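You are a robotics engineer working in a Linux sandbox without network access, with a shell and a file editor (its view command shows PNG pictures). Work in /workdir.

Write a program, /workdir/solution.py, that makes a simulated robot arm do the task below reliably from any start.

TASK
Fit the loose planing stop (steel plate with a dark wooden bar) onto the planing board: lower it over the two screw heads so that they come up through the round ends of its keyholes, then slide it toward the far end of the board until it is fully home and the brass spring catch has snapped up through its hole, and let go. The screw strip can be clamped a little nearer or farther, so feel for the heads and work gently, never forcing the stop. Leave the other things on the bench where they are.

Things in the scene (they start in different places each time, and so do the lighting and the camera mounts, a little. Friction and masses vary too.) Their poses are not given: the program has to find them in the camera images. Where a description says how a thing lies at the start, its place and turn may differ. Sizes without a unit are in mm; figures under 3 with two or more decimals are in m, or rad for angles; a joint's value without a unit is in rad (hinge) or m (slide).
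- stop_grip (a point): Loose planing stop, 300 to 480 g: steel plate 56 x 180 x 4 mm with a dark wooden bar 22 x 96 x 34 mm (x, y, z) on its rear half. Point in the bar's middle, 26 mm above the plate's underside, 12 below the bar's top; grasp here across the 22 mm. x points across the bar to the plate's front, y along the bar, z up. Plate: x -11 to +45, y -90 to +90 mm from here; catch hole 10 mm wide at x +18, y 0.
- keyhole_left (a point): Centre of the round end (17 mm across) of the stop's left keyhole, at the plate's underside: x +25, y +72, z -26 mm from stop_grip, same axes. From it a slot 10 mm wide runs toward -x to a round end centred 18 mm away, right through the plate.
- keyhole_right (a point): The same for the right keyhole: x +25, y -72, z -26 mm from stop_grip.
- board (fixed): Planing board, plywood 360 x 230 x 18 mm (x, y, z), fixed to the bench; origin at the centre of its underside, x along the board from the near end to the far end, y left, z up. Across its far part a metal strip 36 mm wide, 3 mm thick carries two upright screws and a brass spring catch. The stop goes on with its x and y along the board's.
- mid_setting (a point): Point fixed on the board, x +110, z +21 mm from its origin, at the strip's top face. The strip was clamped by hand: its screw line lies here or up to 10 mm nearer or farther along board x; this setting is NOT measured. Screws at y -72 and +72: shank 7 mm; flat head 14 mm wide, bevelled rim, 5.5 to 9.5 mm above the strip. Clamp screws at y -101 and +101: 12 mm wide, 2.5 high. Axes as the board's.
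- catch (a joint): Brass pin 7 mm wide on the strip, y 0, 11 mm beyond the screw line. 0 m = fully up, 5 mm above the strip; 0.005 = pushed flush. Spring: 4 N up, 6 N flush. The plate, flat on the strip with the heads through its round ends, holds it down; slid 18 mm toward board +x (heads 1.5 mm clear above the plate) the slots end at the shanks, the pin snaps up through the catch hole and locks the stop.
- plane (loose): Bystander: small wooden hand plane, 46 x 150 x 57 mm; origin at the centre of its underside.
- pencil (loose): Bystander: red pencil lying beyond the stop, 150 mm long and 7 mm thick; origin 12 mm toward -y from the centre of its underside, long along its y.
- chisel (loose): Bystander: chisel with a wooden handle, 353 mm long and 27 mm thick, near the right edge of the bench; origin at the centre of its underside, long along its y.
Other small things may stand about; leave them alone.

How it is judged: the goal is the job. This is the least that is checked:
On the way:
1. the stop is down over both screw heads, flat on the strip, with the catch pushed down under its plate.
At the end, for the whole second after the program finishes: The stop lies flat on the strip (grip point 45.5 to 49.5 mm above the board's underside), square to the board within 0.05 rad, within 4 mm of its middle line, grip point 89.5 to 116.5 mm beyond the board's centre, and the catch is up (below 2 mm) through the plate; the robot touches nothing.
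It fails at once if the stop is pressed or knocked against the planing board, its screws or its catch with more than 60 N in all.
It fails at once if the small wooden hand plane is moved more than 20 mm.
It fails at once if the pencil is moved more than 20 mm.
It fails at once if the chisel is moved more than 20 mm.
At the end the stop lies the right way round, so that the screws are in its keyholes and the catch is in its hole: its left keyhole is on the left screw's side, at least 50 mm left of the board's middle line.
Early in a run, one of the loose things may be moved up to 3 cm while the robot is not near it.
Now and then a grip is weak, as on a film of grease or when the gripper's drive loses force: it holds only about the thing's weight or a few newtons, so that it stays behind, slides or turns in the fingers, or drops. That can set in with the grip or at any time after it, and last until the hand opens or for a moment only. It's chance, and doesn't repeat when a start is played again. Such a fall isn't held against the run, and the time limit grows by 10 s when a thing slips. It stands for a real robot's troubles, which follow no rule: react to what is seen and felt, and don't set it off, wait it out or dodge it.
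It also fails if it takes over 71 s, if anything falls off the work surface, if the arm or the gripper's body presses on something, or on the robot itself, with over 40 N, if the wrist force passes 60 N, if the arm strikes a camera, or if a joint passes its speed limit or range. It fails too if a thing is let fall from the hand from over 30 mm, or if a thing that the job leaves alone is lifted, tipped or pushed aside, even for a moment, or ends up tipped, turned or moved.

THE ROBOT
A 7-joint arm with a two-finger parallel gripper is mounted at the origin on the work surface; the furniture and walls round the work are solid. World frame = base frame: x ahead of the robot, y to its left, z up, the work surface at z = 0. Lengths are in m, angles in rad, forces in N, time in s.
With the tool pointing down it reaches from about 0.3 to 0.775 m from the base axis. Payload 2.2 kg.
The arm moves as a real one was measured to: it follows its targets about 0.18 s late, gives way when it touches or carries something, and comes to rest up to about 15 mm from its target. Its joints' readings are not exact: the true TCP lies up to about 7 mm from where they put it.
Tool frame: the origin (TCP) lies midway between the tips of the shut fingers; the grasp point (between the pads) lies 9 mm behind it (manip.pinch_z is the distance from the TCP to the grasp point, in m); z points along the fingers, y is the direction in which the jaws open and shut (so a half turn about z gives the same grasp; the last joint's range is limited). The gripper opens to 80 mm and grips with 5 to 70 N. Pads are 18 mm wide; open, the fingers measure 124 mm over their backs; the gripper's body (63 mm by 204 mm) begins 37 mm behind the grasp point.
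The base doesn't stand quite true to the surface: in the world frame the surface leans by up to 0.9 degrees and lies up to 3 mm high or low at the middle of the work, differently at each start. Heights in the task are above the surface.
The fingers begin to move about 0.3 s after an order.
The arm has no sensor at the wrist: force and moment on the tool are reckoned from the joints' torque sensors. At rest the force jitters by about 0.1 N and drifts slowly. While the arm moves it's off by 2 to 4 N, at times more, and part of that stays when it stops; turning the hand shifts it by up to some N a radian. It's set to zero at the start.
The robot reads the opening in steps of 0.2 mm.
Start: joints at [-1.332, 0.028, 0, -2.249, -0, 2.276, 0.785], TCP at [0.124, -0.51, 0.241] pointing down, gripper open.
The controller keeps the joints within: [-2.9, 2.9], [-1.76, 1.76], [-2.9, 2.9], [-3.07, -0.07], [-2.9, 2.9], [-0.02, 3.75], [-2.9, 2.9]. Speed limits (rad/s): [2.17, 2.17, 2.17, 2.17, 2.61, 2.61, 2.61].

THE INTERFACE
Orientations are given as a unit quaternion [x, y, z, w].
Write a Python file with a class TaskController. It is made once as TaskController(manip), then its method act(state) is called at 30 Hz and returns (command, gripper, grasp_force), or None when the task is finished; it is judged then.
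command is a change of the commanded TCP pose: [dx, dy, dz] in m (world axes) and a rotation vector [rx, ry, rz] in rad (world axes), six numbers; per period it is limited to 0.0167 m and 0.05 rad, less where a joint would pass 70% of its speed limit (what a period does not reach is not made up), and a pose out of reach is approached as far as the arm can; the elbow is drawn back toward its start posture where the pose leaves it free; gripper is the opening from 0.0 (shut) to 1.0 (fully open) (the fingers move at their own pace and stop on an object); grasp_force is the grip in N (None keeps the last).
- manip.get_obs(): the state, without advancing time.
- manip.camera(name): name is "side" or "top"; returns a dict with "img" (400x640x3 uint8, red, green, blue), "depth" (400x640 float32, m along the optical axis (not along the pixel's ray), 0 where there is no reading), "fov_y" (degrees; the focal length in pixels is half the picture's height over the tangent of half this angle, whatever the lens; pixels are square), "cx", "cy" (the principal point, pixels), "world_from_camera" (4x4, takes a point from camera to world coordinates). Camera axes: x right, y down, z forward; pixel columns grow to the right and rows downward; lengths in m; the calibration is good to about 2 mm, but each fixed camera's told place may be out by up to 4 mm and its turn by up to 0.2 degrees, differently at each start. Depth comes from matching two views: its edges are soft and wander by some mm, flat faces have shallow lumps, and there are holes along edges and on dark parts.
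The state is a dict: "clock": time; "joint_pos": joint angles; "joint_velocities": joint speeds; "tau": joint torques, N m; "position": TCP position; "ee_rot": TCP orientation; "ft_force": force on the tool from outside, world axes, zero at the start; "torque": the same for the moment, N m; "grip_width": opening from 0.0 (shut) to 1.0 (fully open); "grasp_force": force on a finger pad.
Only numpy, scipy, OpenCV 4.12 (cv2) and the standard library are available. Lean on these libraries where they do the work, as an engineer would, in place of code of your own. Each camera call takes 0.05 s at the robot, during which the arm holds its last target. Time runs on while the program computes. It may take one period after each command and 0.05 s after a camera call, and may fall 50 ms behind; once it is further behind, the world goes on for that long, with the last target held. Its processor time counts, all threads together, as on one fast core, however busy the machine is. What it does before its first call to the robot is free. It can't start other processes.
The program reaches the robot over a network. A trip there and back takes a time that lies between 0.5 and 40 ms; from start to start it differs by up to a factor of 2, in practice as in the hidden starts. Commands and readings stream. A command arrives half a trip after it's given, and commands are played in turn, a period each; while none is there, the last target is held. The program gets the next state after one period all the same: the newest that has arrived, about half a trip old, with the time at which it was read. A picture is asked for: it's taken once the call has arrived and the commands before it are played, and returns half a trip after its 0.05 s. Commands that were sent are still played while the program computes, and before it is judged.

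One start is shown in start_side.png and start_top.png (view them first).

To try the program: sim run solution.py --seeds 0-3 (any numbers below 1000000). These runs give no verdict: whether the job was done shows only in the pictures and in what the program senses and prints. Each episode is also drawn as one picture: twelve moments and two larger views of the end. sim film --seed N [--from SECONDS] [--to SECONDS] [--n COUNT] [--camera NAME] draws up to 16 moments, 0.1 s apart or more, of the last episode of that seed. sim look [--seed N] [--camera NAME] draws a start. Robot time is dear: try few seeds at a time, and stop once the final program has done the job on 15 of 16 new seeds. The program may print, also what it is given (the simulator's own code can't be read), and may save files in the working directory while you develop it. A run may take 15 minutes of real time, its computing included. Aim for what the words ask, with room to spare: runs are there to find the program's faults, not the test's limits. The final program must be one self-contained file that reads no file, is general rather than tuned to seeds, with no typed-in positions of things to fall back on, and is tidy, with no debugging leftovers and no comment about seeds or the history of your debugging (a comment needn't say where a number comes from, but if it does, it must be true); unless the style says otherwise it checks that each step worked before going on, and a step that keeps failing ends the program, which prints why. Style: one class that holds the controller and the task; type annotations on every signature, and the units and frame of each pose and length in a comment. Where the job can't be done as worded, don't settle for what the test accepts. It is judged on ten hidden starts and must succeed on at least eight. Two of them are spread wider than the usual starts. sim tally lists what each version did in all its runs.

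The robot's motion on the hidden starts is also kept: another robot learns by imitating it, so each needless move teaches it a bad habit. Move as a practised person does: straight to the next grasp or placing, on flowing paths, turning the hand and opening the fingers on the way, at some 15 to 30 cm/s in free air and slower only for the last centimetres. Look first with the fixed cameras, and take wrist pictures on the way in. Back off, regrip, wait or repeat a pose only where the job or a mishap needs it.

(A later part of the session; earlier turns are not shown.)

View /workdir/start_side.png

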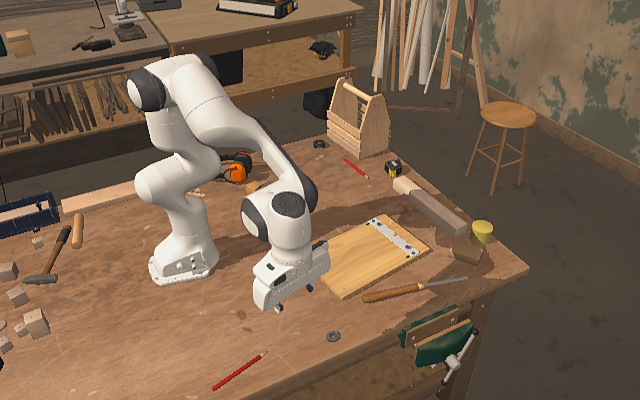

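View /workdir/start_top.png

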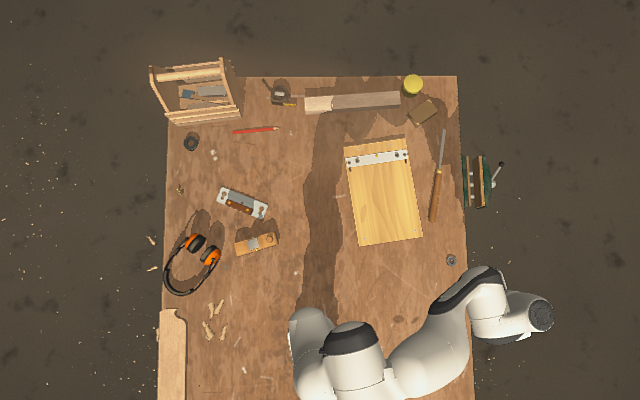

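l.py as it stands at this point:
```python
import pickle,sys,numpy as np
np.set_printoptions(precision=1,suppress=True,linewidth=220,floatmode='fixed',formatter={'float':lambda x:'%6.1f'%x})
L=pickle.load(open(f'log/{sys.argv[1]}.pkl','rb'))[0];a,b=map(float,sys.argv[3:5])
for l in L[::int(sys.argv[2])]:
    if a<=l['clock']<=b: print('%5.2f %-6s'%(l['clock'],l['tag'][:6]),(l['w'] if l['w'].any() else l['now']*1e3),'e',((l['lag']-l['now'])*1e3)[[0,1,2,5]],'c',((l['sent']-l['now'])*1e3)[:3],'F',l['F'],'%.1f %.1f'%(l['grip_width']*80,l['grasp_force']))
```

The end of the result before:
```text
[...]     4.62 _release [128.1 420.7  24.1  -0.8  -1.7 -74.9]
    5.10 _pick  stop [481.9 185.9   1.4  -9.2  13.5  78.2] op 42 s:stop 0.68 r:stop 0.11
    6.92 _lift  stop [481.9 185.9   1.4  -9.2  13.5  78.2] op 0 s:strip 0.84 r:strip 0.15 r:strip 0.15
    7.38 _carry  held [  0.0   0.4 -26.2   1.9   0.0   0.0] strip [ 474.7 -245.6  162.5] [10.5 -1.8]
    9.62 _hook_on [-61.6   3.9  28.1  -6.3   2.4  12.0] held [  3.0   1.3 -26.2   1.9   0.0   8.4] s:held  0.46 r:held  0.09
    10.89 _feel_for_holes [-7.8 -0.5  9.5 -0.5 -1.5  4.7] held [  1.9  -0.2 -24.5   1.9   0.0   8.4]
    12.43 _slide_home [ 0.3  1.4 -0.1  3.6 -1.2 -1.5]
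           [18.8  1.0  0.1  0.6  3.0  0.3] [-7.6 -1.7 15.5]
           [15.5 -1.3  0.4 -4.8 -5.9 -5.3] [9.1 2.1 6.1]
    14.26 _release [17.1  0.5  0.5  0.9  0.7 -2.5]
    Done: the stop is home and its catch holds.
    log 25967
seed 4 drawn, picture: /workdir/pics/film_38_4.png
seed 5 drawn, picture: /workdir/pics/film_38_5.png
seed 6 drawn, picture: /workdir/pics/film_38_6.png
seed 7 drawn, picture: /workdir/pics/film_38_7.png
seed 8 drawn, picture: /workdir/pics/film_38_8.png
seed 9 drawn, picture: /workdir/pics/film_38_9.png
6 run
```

```bash
cd /workdir; python3 l.py 26336 5 9.5 19; echo; python3 l.py 25471 5 9.2 16.5; python3 - <<'E'
import pickle,cv2,numpy as np
L,P,N,X=pickle.load(open('log/26336.pkl','rb'))
print([(p[0],p[3]) for p in P][:8])
cv2.imwrite('a.png',np.hstack([cv2.resize(P[5][1]['img'][60:260,280:480],None,fx=4,fy=4),cv2.resize(P[4][1]['img'][150:350,300:500],None,fx=4,fy=4)])[...,::-1])
E
```

View /workdir/a.png

```text
 9.62 _hook_ [  -6.4    0.2   11.3    1.8   -3.9  -11.1] e [  -2.8    0.0    1.0   11.2] c [   3.4   -3.7   -4.6] F [  -1.0    2.7    4.2] 21.6 59.9
 9.79 _feel_ [  -5.6    7.0    9.5    3.6   -3.8  -11.7] e [  -2.8   -0.0    0.4   11.7] c [   2.0   -5.6   -6.0] F [  -1.1    1.5    5.5] 21.6 59.9
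 9.96 _feel_ [  -5.7    6.9    9.3    4.5   -3.6   -9.5] e [  -2.6   -0.8    0.2    9.5] c [   0.8   -8.9   -6.3] F [  -0.6    2.5    7.1] 21.6 59.9
10.12 _feel_ [  -5.9    5.3    9.2    4.3   -3.3   -4.6] e [  -2.0   -1.5    0.1    4.6] c [   0.5  -10.1   -6.3] F [  -0.2    3.8    6.1] 21.6 59.9
10.29 _feel_ [  -6.3    2.1    9.2    4.0   -3.2   -1.9] e [  -1.0   -0.7    0.1    1.9] c [   3.2   -7.4   -9.1] F [   0.7    2.9    4.9] 21.6 59.9
10.46 _feel_ [  -5.8   -0.0    8.7    3.4   -3.5   -1.0] e [  -0.2    0.1    0.5    1.0] c [   5.6   -5.3  -10.2] F [  -0.8    3.5    6.4] 21.6 59.9
10.62 _feel_ [  -4.4   -0.7    8.5    2.1   -1.7    1.3] e [   0.9    0.7    0.5   -1.3] c [   7.2   -4.4  -10.2] F [  -0.4    2.7    6.6] 21.6 59.9
10.79 _feel_ [  -2.2   -1.2    8.4    1.7   -0.3    2.9] e [   1.1    1.1    0.0   -2.9] c [   7.8   -3.3   -9.7] F [  -1.5    1.1    8.2] 21.6 59.9
10.96 _feel_ [   0.2   -1.2    8.5    1.7    0.6    4.4] e [   1.0    1.2   -0.1   -4.5] c [   8.2   -2.6   -8.7] F [  -0.9    2.2    7.3] 21.6 59.9
11.12 _feel_ [   2.7   -1.0    8.6    2.2    1.5    5.7] e [   0.8    1.1   -0.3   -5.8] c [   8.4   -2.2   -9.3] F [  -0.4    0.9    6.8] 21.6 59.9
11.29 _feel_ [   5.2   -0.7    8.6    2.8    1.5    6.9] e [   0.6    0.8   -0.1   -7.0] c [   5.4    1.4   -9.2] F [  -0.4   -0.1    7.3] 21.6 59.9
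11.46 _feel_ [   6.7   -0.0    8.5    3.0    0.8    8.6] e [   0.3    0.7    0.1   -8.6] c [   1.7    6.0   -9.4] F [   2.0   -3.2    6.3] 21.6 59.9
11.62 _feel_ [   7.0    1.6    8.4    3.8    0.8   11.3] e [  -1.0    1.3    0.1  -11.4] c [  -4.6    5.8   -9.8] F [   2.6   -4.0    7.5] 21.6 59.9
11.79 _feel_ [   7.1    2.8    8.4    5.1    0.6   10.4] e [  -2.7    1.5    0.0  -10.4] c [ -10.5    5.9   -9.4] F [   2.8   -3.1    7.1] 21.6 59.9
11.96 _feel_ [   6.7    3.1    7.9    5.2    1.0    9.4] e [  -4.7    1.6    0.5   -9.5] c [ -15.4    6.8   -8.7] F [   3.0   -2.6    7.5] 21.6 59.9
12.12 _feel_ [   6.5    3.2    7.4    3.8   -3.7    7.9] e [   0.3   -0.2    0.1   -7.9] c [   0.8   -0.4  -10.6] F [   4.6   -2.4    8.6] 21.6 59.9
12.29 _feel_ [   5.8    3.4    7.5    3.7   -4.2    3.8] e [   0.8   -0.5    0.1   -3.8] c [   1.7   -1.1  -15.6] F [   4.3   -1.9    7.7] 21.6 59.9
12.46 _feel_ [   5.7    3.5    7.1    3.3   -3.5    3.1] e [   0.9   -0.7    0.4   -3.1] c [   2.4   -1.7  -20.2] F [   3.5   -1.9    9.3] 21.6 59.9
12.62 _feel_ [   5.4    3.6    6.5    1.9   -2.5    3.0] e [   1.1   -0.8    0.9   -3.0] c [   3.2   -2.4  -24.1] F [   3.3    0.1   11.8] 21.6 60.0
12.79 _feel_ [   5.5    3.6    6.3    1.1   -2.3    2.1] e [   1.0   -0.9    0.4   -2.1] c [   3.6   -3.0  -25.3] F [   2.3    1.2   14.7] 21.6 60.0
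12.96 _feel_ [   5.6    3.6    6.2    0.5   -2.3    1.3] e [   0.9   -0.9    0.1   -1.3] c [   3.9   -3.6  -25.1] F [   1.2    1.7   15.6] 21.6 60.0
13.12 _feel_ [   5.7    3.6    6.3   -0.1   -2.4    0.4] e [   0.7   -0.9   -0.0   -0.4] c [   4.2   -4.1  -24.3] F [   0.4    2.1   16.1] 21.6 59.9
13.29 _feel_ [   5.8    3.6    6.3   -0.5   -1.7   -0.1] e [   0.6   -0.9   -0.1    0.1] c [   5.6   -4.6  -23.4] F [   0.8    1.9   15.9] 21.6 59.9
13.46 _feel_ [   6.0    3.6    6.4   -0.3    0.4   -0.9] e [   0.4   -0.9   -0.2    0.9] c [   8.3   -5.0  -23.0] F [  -0.1    2.0   15.9] 21.6 59.9
13.62 _feel_ [   6.8    3.5    6.6    0.5    3.5   -4.6] e [   0.5   -0.7   -0.4    4.6] c [   8.9   -4.9  -22.6] F [  -1.3    1.9   15.6] 21.6 59.9
13.79 _feel_ [   8.9    3.1    7.0    0.8    2.4   -6.2] e [  -0.3    0.1   -0.6    6.2] c [   6.5   -3.9  -23.2] F [  -2.0    1.6   15.1] 21.6 59.9
13.96 _feel_ [   9.6    2.9    7.2    0.6    1.5   -5.2] e [  -0.9    0.4   -0.3    5.2] c [   5.0   -2.6  -23.1] F [  -2.0    1.5   14.9] 21.6 59.9
14.12 _feel_ [   9.6    3.0    7.2    0.5    1.5   -4.4] e [  -0.9    0.3    0.0    4.4] c [   3.8   -0.2  -23.3] F [  -1.9    1.2   14.8] 21.6 59.9
14.29 _feel_ [   9.6    3.0    7.2    0.0    1.6   -3.6] e [  -1.2    1.2    0.0    3.6] c [   2.3    1.8  -23.3] F [  -2.7   -0.1   15.1] 21.6 59.9
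14.46 _feel_ [   9.6    3.1    7.2   -0.6    1.7   -3.2] e [  -1.5    2.1   -0.0    3.2] c [   1.4    3.2  -23.4] F [  -2.6   -0.9   14.7] 21.6 59.9
14.62 _feel_ [   9.6    3.1    7.2   -1.1    1.8   -2.9] e [  -1.6    2.3    0.0    2.8] c [   0.5    4.3  -23.8] F [  -2.7   -1.2   14.1] 21.6 59.9
14.79 _feel_ [   9.6    3.2    7.2   -1.7    1.9   -1.9] e [  -1.6    2.3    0.0    1.8] c [  -1.1    1.6  -25.2] F [  -2.1   -1.9   13.8] 21.6 59.9
14.96 _feel_ [   9.6    3.1    7.1   -0.7    1.8   -2.4] e [  -1.7    1.4    0.1    2.4] c [  -2.7   -1.3  -26.0] F [  -1.2   -1.2   14.0] 21.6 59.9
15.12 _feel_ [   9.6    3.0    7.1    1.0    1.6   -3.1] e [  -1.9   -0.1    0.0    3.1] c [  -4.1   -2.5  -26.4] F [  -1.1    0.4   14.7] 21.6 59.9
15.29 _feel_ [   9.5    3.0    7.1    2.1    1.5   -3.3] e [  -2.1   -1.4    0.0    3.2] c [  -5.3   -3.4  -26.5] F [  -1.0    0.7   15.0] 21.6 59.9
15.46 _feel_ [   9.5    2.9    7.0    2.8    1.2   -3.3] e [  -2.1   -1.4    0.1    3.3] c [  -6.7   -3.3  -25.7] F [  -1.7    1.4   16.5] 21.6 59.9
15.62 _feel_ [   9.6    2.9    6.9    2.2    0.9   -1.4] e [  -2.1   -1.3    0.1    1.4] c [  -8.3   -2.4  -23.6] F [  -1.8    0.6   17.1] 21.6 59.9
15.79 _feel_ [  10.0    2.7    7.1   -0.8   -0.7    6.9] e [  -2.4   -0.3   -0.0    6.9] c [ -10.1   -0.4  -21.0] F [  -1.5    1.5   17.2] 21.6 59.9
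15.96 _feel_ [  10.2    2.5    7.2   -2.2   -3.5   21.3] e [  -2.3    0.8   -0.1    6.3] c [ -11.1    0.7  -19.5] F [  -0.3    1.6   16.2] 21.6 59.9
16.12 _feel_ [  10.0    2.4    7.3   -3.0   -4.5   29.6] e [  -1.9    1.0   -0.0    0.5] c [ -11.5    1.5  -19.0] F [   0.1    1.0   14.7] 21.6 59.9
16.29 _feel_ [   9.8    2.4    7.3   -3.2   -5.1   31.5] e [  -1.8    1.0    0.0   -1.4] c [ -11.5    2.9  -19.7] F [   1.0    1.3   14.2] 21.6 59.9
16.46 _feel_ [   9.8    2.4    7.3   -3.2   -5.1   31.5] e [  -1.5    1.3    0.0  -13.5] c [ -11.3    4.6  -20.3] F [   1.2    1.0   14.5] 21.6 59.9
16.62 _feel_ [   9.7    2.3    7.3   -3.2   -5.2   24.8] e [  -1.1    1.6    0.0  -22.0] c [ -11.0    6.3  -21.2] F [   0.9    0.9   14.2] 21.6 60.0
16.79 _feel_ [   9.4    2.2    7.3   -3.2   -5.3    7.1] e [  -0.9    1.6    0.0  -19.4] c [ -10.9    7.3  -22.0] F [   2.2   -0.4   14.4] 21.6 60.0
16.96 _feel_ [   9.1    2.4    7.2   -3.2   -5.3  -11.6] e [  -0.7    1.3    0.1  -15.9] c [ -11.3    7.3  -22.6] F [   1.0   -2.0   15.0] 21.6 60.0
17.12 _feel_ [   8.8    2.6    7.1   -3.2   -5.2  -23.6] e [  -0.7    0.8    0.1   -6.3] c [ -12.6    7.1  -23.1] F [   1.2   -1.4   13.8] 21.6 60.0
17.29 _feel_ [   8.7    2.7    7.0   -3.1   -5.0  -27.2] e [  -0.6    0.6    0.1   -2.8] c [ -16.7    7.1  -23.3] F [   2.4   -1.7   15.5] 21.6 60.0
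17.46 _feel_ [   8.1    2.9    6.9   -3.0   -4.1  -27.0] e [  -1.4    0.3    0.1    7.3] c [ -21.2    6.6  -22.8] F [   3.2   -1.2   14.7] 21.6 60.0
17.62 _feel_ [   1.8    3.8    3.2   -1.1    7.4  -26.7] e [   2.9   -1.6    3.5   19.5] c [ -11.7    3.3  -20.9] F [   3.5    0.5    8.0] 21.6 59.9
17.79 _feel_ [  -2.8    4.4   -1.7   -1.1    9.6  -18.2] e [   6.5   -2.8    7.9   18.1] c [  -5.3    0.4  -19.7] F [  -0.4    0.4   10.2] 21.6 60.0
17.96 _recov [  -2.9    4.5   -1.9   -1.2    9.1  -15.2] e [   0.0    0.0    0.0   -1.4] c [   0.0    0.0    6.7] F [  -1.6    0.6   12.1] 21.6 60.0
18.12 _recov [  -3.9    4.5   -0.3   -0.5   14.4  -15.3] e [   0.8   -0.2    0.3   -1.3] c [   1.4   -0.3   13.2] F [   3.9   -0.9   -0.3] 21.6 60.0
18.29 _recov [  -3.7    4.5   -0.1   -0.5   14.2  -15.3] e [   0.7   -0.1    6.7   -1.3] c [   1.4   -0.2   24.0] F [   5.1   -1.4   -4.5] 21.6 60.0
18.46 _recov [  -3.6    4.6    0.4   -0.3   15.4  -15.2] e [   0.6   -0.2   12.9   -1.5] c [   1.4   -0.4   27.2] F [   6.7   -2.6  -10.6] 21.6 59.9
18.62 _recov [  -3.6    4.6    0.4   -0.3   15.8  -15.2] e [   0.5   -0.2   18.2   -1.5] c [   1.7   -0.5   29.0] F [   6.9   -2.1  -11.4] 21.6 59.9
18.79 _recov [  -3.6    4.6    0.6   -0.3   15.6  -15.2] e [   0.5   -0.2   18.8   -1.5] c [   1.9   -0.5   31.1] F [   6.8   -2.0  -12.2] 21.6 60.0
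18.96 _relea [ 642.3 -198.7   50.8    5.5    6.5 -177.5] e [   0.1   -0.1    0.2   -0.0] c [   0.4   -0.2    0.7] F [   5.5   -2.3   -7.5] 21.6 60.0

 9.21 _feel_ [  -8.5    0.8    9.5    0.6    1.1   47.2] e [  -0.8   -0.2    0.2   -7.2] c [   6.0    2.3   -8.9] F [   0.6   -1.0    5.3] 21.6 59.7
 9.38 _feel_ [  -8.0    0.6    9.4    0.3   -0.5   43.1] e [  -1.2   -0.1    0.1   -3.1] c [   5.2    2.4  -10.3] F [   0.0    0.2    6.8] 21.6 59.7
 9.54 _feel_ [  -7.1    0.4    9.3    0.4   -3.1   30.7] e [  -1.5   -0.2    0.2    0.9] c [   4.2    2.1  -10.6] F [  -2.0    1.8    5.8] 21.6 59.7
 9.71 _feel_ [  -6.6    0.5    9.2    0.6   -3.5   20.7] e [  -1.5   -0.4    0.2    0.2] c [   3.5    1.6  -11.6] F [  -0.1    1.0    6.2] 21.6 59.7
 9.88 _feel_ [  -5.7    0.8    8.6    0.8   -4.3    8.2] e [  -1.6   -1.0    0.7    2.1] c [   3.0    0.4  -10.5] F [   0.2    1.4    7.9] 21.6 59.8
10.04 _feel_ [  -5.2    0.9    8.6    0.7   -4.7    1.7] e [  -1.5   -1.1    0.2   -1.7] c [   4.0   -0.1   -9.8] F [  -1.2    1.1    7.0] 21.6 59.7
10.21 _feel_ [  -4.7    0.8    8.7    0.5   -5.2   -2.8] e [   0.3   -0.8   -0.1    2.9] c [   7.1   -0.0   -9.1] F [  -2.6    1.0    7.9] 21.6 59.7
10.38 _feel_ [  -3.1    0.4    8.7    0.1   -6.6   -4.3] e [   1.0   -0.3    0.0    4.3] c [   8.1    0.6   -8.4] F [  -2.5   -0.8    8.0] 21.6 59.7
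10.54 _feel_ [  -1.4   -0.1    9.0    1.0   -3.3   -4.3] e [   1.5    0.3   -0.3    4.3] c [   9.6    1.5   -8.1] F [  -1.9   -0.1    7.5] 21.6 59.7
10.71 _feel_ [   1.0   -0.7    8.7    1.6   -0.8   -4.1] e [   1.2    0.9    0.1    4.2] c [   9.5    2.7   -7.9] F [   0.6    0.0    4.7] 21.6 59.7
10.88 _feel_ [   3.7   -1.0    6.8    2.5    2.6   -3.5] e [  -0.9    0.1    0.3    3.5] c [  -2.2    0.2  -10.2] F [  -0.0   -1.7    6.4] 21.6 59.6
11.04 _feel_ [   3.8   -1.1    6.7    3.0    4.5   -3.5] e [  -1.1    0.1    0.3    3.5] c [  -2.5    0.2  -15.1] F [   0.9   -1.6    8.0] 21.6 59.7
11.21 _feel_ [   3.8   -1.1    6.2    3.1    4.4   -3.8] e [  -1.1    0.1    0.7    3.8] c [  -3.1    0.3  -19.6] F [   0.5   -1.6    9.5] 21.6 59.7
11.38 _feel_ [   4.1   -1.7    4.7    2.3    1.4   -4.8] e [  -1.4    0.7    1.8    4.8] c [  -4.5    1.7  -22.5] F [  -0.8   -2.1   14.4] 21.6 60.0
11.54 _feel_ [   4.6   -2.0    4.7    1.6   -1.1   -5.0] e [  -1.9    0.9    0.9    5.1] c [  -6.1    2.2  -23.9] F [  -2.1   -2.4   14.0] 21.6 60.0
11.71 _feel_ [   4.7   -2.0    4.6    1.5   -1.4   -5.0] e [  -2.0    0.9    0.1    5.1] c [  -7.3    2.7  -24.3] F [  -2.4   -2.5   15.0] 21.6 60.0
11.88 _feel_ [   4.8   -2.1    4.6    1.3   -2.3   -5.0] e [  -2.0    0.9    0.1    5.0] c [  -8.6    3.1  -23.8] F [  -2.7   -2.6   16.2] 21.6 60.0
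12.04 _feel_ [   4.8   -2.1    4.5    1.3   -2.5   -5.0] e [  -2.0    0.9    0.1    5.0] c [  -8.4    3.9  -22.0] F [  -2.8   -2.8   16.8] 21.6 60.0
12.21 _feel_ [   4.8   -2.1    4.5    1.3   -2.5   -5.0] e [  -2.0    0.9    0.0    5.0] c [  -6.4    5.0  -20.1] F [  -2.7   -2.8   16.9] 21.6 60.0
12.38 _feel_ [   4.8   -2.0    4.5    1.3   -2.5   -5.0] e [  -0.7    1.1    0.0    5.0] c [  -5.8    5.7  -18.2] F [  -2.7   -3.1   17.1] 21.6 60.0
12.54 _feel_ [   4.8   -2.0    4.6    1.3   -2.5   -5.0] e [  -0.1    1.2   -0.0    5.0] c [  -6.0    6.4  -16.4] F [  -2.6   -3.5   16.3] 21.6 60.0
12.71 _feel_ [   4.8   -2.0    4.6    1.3   -2.6   -4.9] e [  -0.1    1.2   -0.0    5.0] c [  -7.9    9.4  -15.5] F [  -2.2   -3.9   15.4] 21.6 60.0
12.88 _feel_ [   4.8   -1.9    4.6    1.3   -2.6   -4.8] e [  -0.5    1.5   -0.0    4.8] c [ -10.1   11.4  -15.5] F [  -1.9   -5.1   14.9] 21.6 60.0
13.04 _feel_ [   4.9   -1.8    4.6    1.4   -2.6   -4.6] e [  -1.4    2.6   -0.0    4.7] c [ -11.2   13.2  -16.1] F [  -1.0   -5.7   14.0] 21.6 60.0
13.21 _feel_ [   4.9   -1.7    4.6    1.5   -2.6   -4.5] e [  -1.5    2.7    0.0    4.5] c [ -11.7   13.2  -17.3] F [  -0.6   -6.2   13.2] 21.6 59.9
13.38 _feel_ [   4.9   -1.7    4.6    1.5   -2.6   -4.4] e [  -1.5    2.6    0.0    4.5] c [ -11.6    9.3  -19.2] F [  -0.1   -6.5   12.9] 21.6 59.9
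13.54 _feel_ [   4.9   -1.7    4.6    1.5   -2.6   -4.3] e [  -1.2    0.9    0.0    4.4] c [ -11.4    7.3  -21.3] F [  -0.2   -6.7   12.9] 21.6 59.9
13.71 _feel_ [   4.9   -1.7    4.6    1.5   -2.6   -3.3] e [  -0.8   -1.2   -0.0    3.3] c [ -11.8    6.0  -23.4] F [   0.4   -5.5   12.6] 21.6 59.9
13.88 _feel_ [   4.8   -1.7    4.6    1.5   -2.6   -2.6] e [  -0.8   -1.2    0.0    2.6] c [ -12.4    6.3  -25.3] F [   0.6   -4.5   13.5] 21.6 60.0
14.04 _feel_ [   4.8   -1.7    4.5    1.5   -2.5   -0.1] e [  -0.8   -1.2    0.1    0.1] c [ -13.0    7.4  -26.4] F [   2.5   -3.7   13.9] 21.6 60.0
14.21 _feel_ [   5.6   -1.6    4.4    0.5   -6.2   14.4] e [  -1.6   -0.6    0.2   -2.2] c [ -15.2    9.0  -27.1] F [   3.3   -4.2   14.5] 21.6 60.0
14.38 _feel_ [   5.8   -1.4    4.4    0.3   -7.3   25.7] e [  -1.9    0.1    0.1    1.6] c [ -16.4    9.2  -27.2] F [   5.0   -5.1   15.0] 21.6 60.0
14.54 _feel_ [   5.8   -1.3    4.4    0.3   -7.2   31.2] e [  -1.9    0.2    0.0   -1.2] c [ -17.2    9.3  -27.2] F [   5.2   -5.2   14.9] 21.6 60.0
14.71 _feel_ [   5.8   -1.3    4.4    0.3   -7.2   32.0] e [  -1.9    0.2    0.0   -2.0] c [ -17.5   10.1  -27.2] F [   5.2   -5.3   15.1] 21.6 60.0
14.88 _feel_ [   5.8   -1.3    4.4    0.3   -7.2   32.0] e [  -2.0    0.5    0.0  -14.1] c [ -17.8   11.2  -27.1] F [   5.2   -5.3   15.0] 21.6 60.0
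15.04 _feel_ [   5.7   -1.4    4.3    0.4   -6.7   25.0] e [  -1.9    0.7    0.0  -22.3] c [ -17.8   12.3  -25.9] F [   2.2   -5.4   18.7] 21.6 60.0
15.21 _feel_ [   5.0   -1.5    4.3    1.2   -3.7   12.7] e [  -1.4    0.9    0.0  -25.1] c [ -16.9   13.4  -19.7] F [   0.6   -5.4   22.6] 21.6 60.0
15.38 _feel_ [   3.7   -1.4    4.5    3.0    2.7   -7.5] e [  -0.2    1.0   -0.4  -20.1] c [ -15.0   13.7  -14.6] F [   0.4   -5.7   16.7] 21.6 60.0
15.54 _feel_ [   2.8   -1.3    4.6    3.9    6.9  -21.0] e [   0.6    0.9   -0.4   -9.0] c [ -14.4   13.8  -14.6] F [   0.7   -6.0   14.2] 21.6 60.0
15.71 _feel_ [   2.7   -1.3    4.6    4.0    7.7  -24.6] e [   0.7    0.8   -0.1   -5.4] c [ -17.5   12.9  -15.4] F [   0.4   -5.8   14.1] 21.6 60.0
15.88 _feel_ [   2.5   -1.2    4.6    4.1    8.0  -24.6] e [  -0.2    0.4    0.0    6.7] c [ -20.6   11.7  -16.2] F [   2.5   -5.6   14.1] 21.6 60.0
16.04 _feel_ [   2.3   -1.2    4.5    3.5    5.7  -24.3] e [  -1.4   -0.2    0.1   21.6] c [ -21.5   11.5  -17.6] F [   3.7   -6.0   13.4] 21.6 60.0
16.21 _recov [   2.4   -1.1    4.4    2.0    0.0  -19.5] e [   0.0    0.0    0.0    0.0] c [ -10.5    5.6   -8.2] F [   3.4   -7.8   14.2] 21.6 60.0
16.38 _recov [   3.0   -1.4    5.2    1.3   -2.5  -17.7] e [  -0.5    0.2   -0.7   -1.8] c [  -1.3    0.5    7.4] F [   1.3   -2.6    5.9] 21.6 59.9
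[('top', ''), ('side', ''), ('side', '_pick'), ('side', '_carry'), ('side', '_release'), ('top', '_find_again'), ('side', '_release'), ('top', '_find_again')]
```

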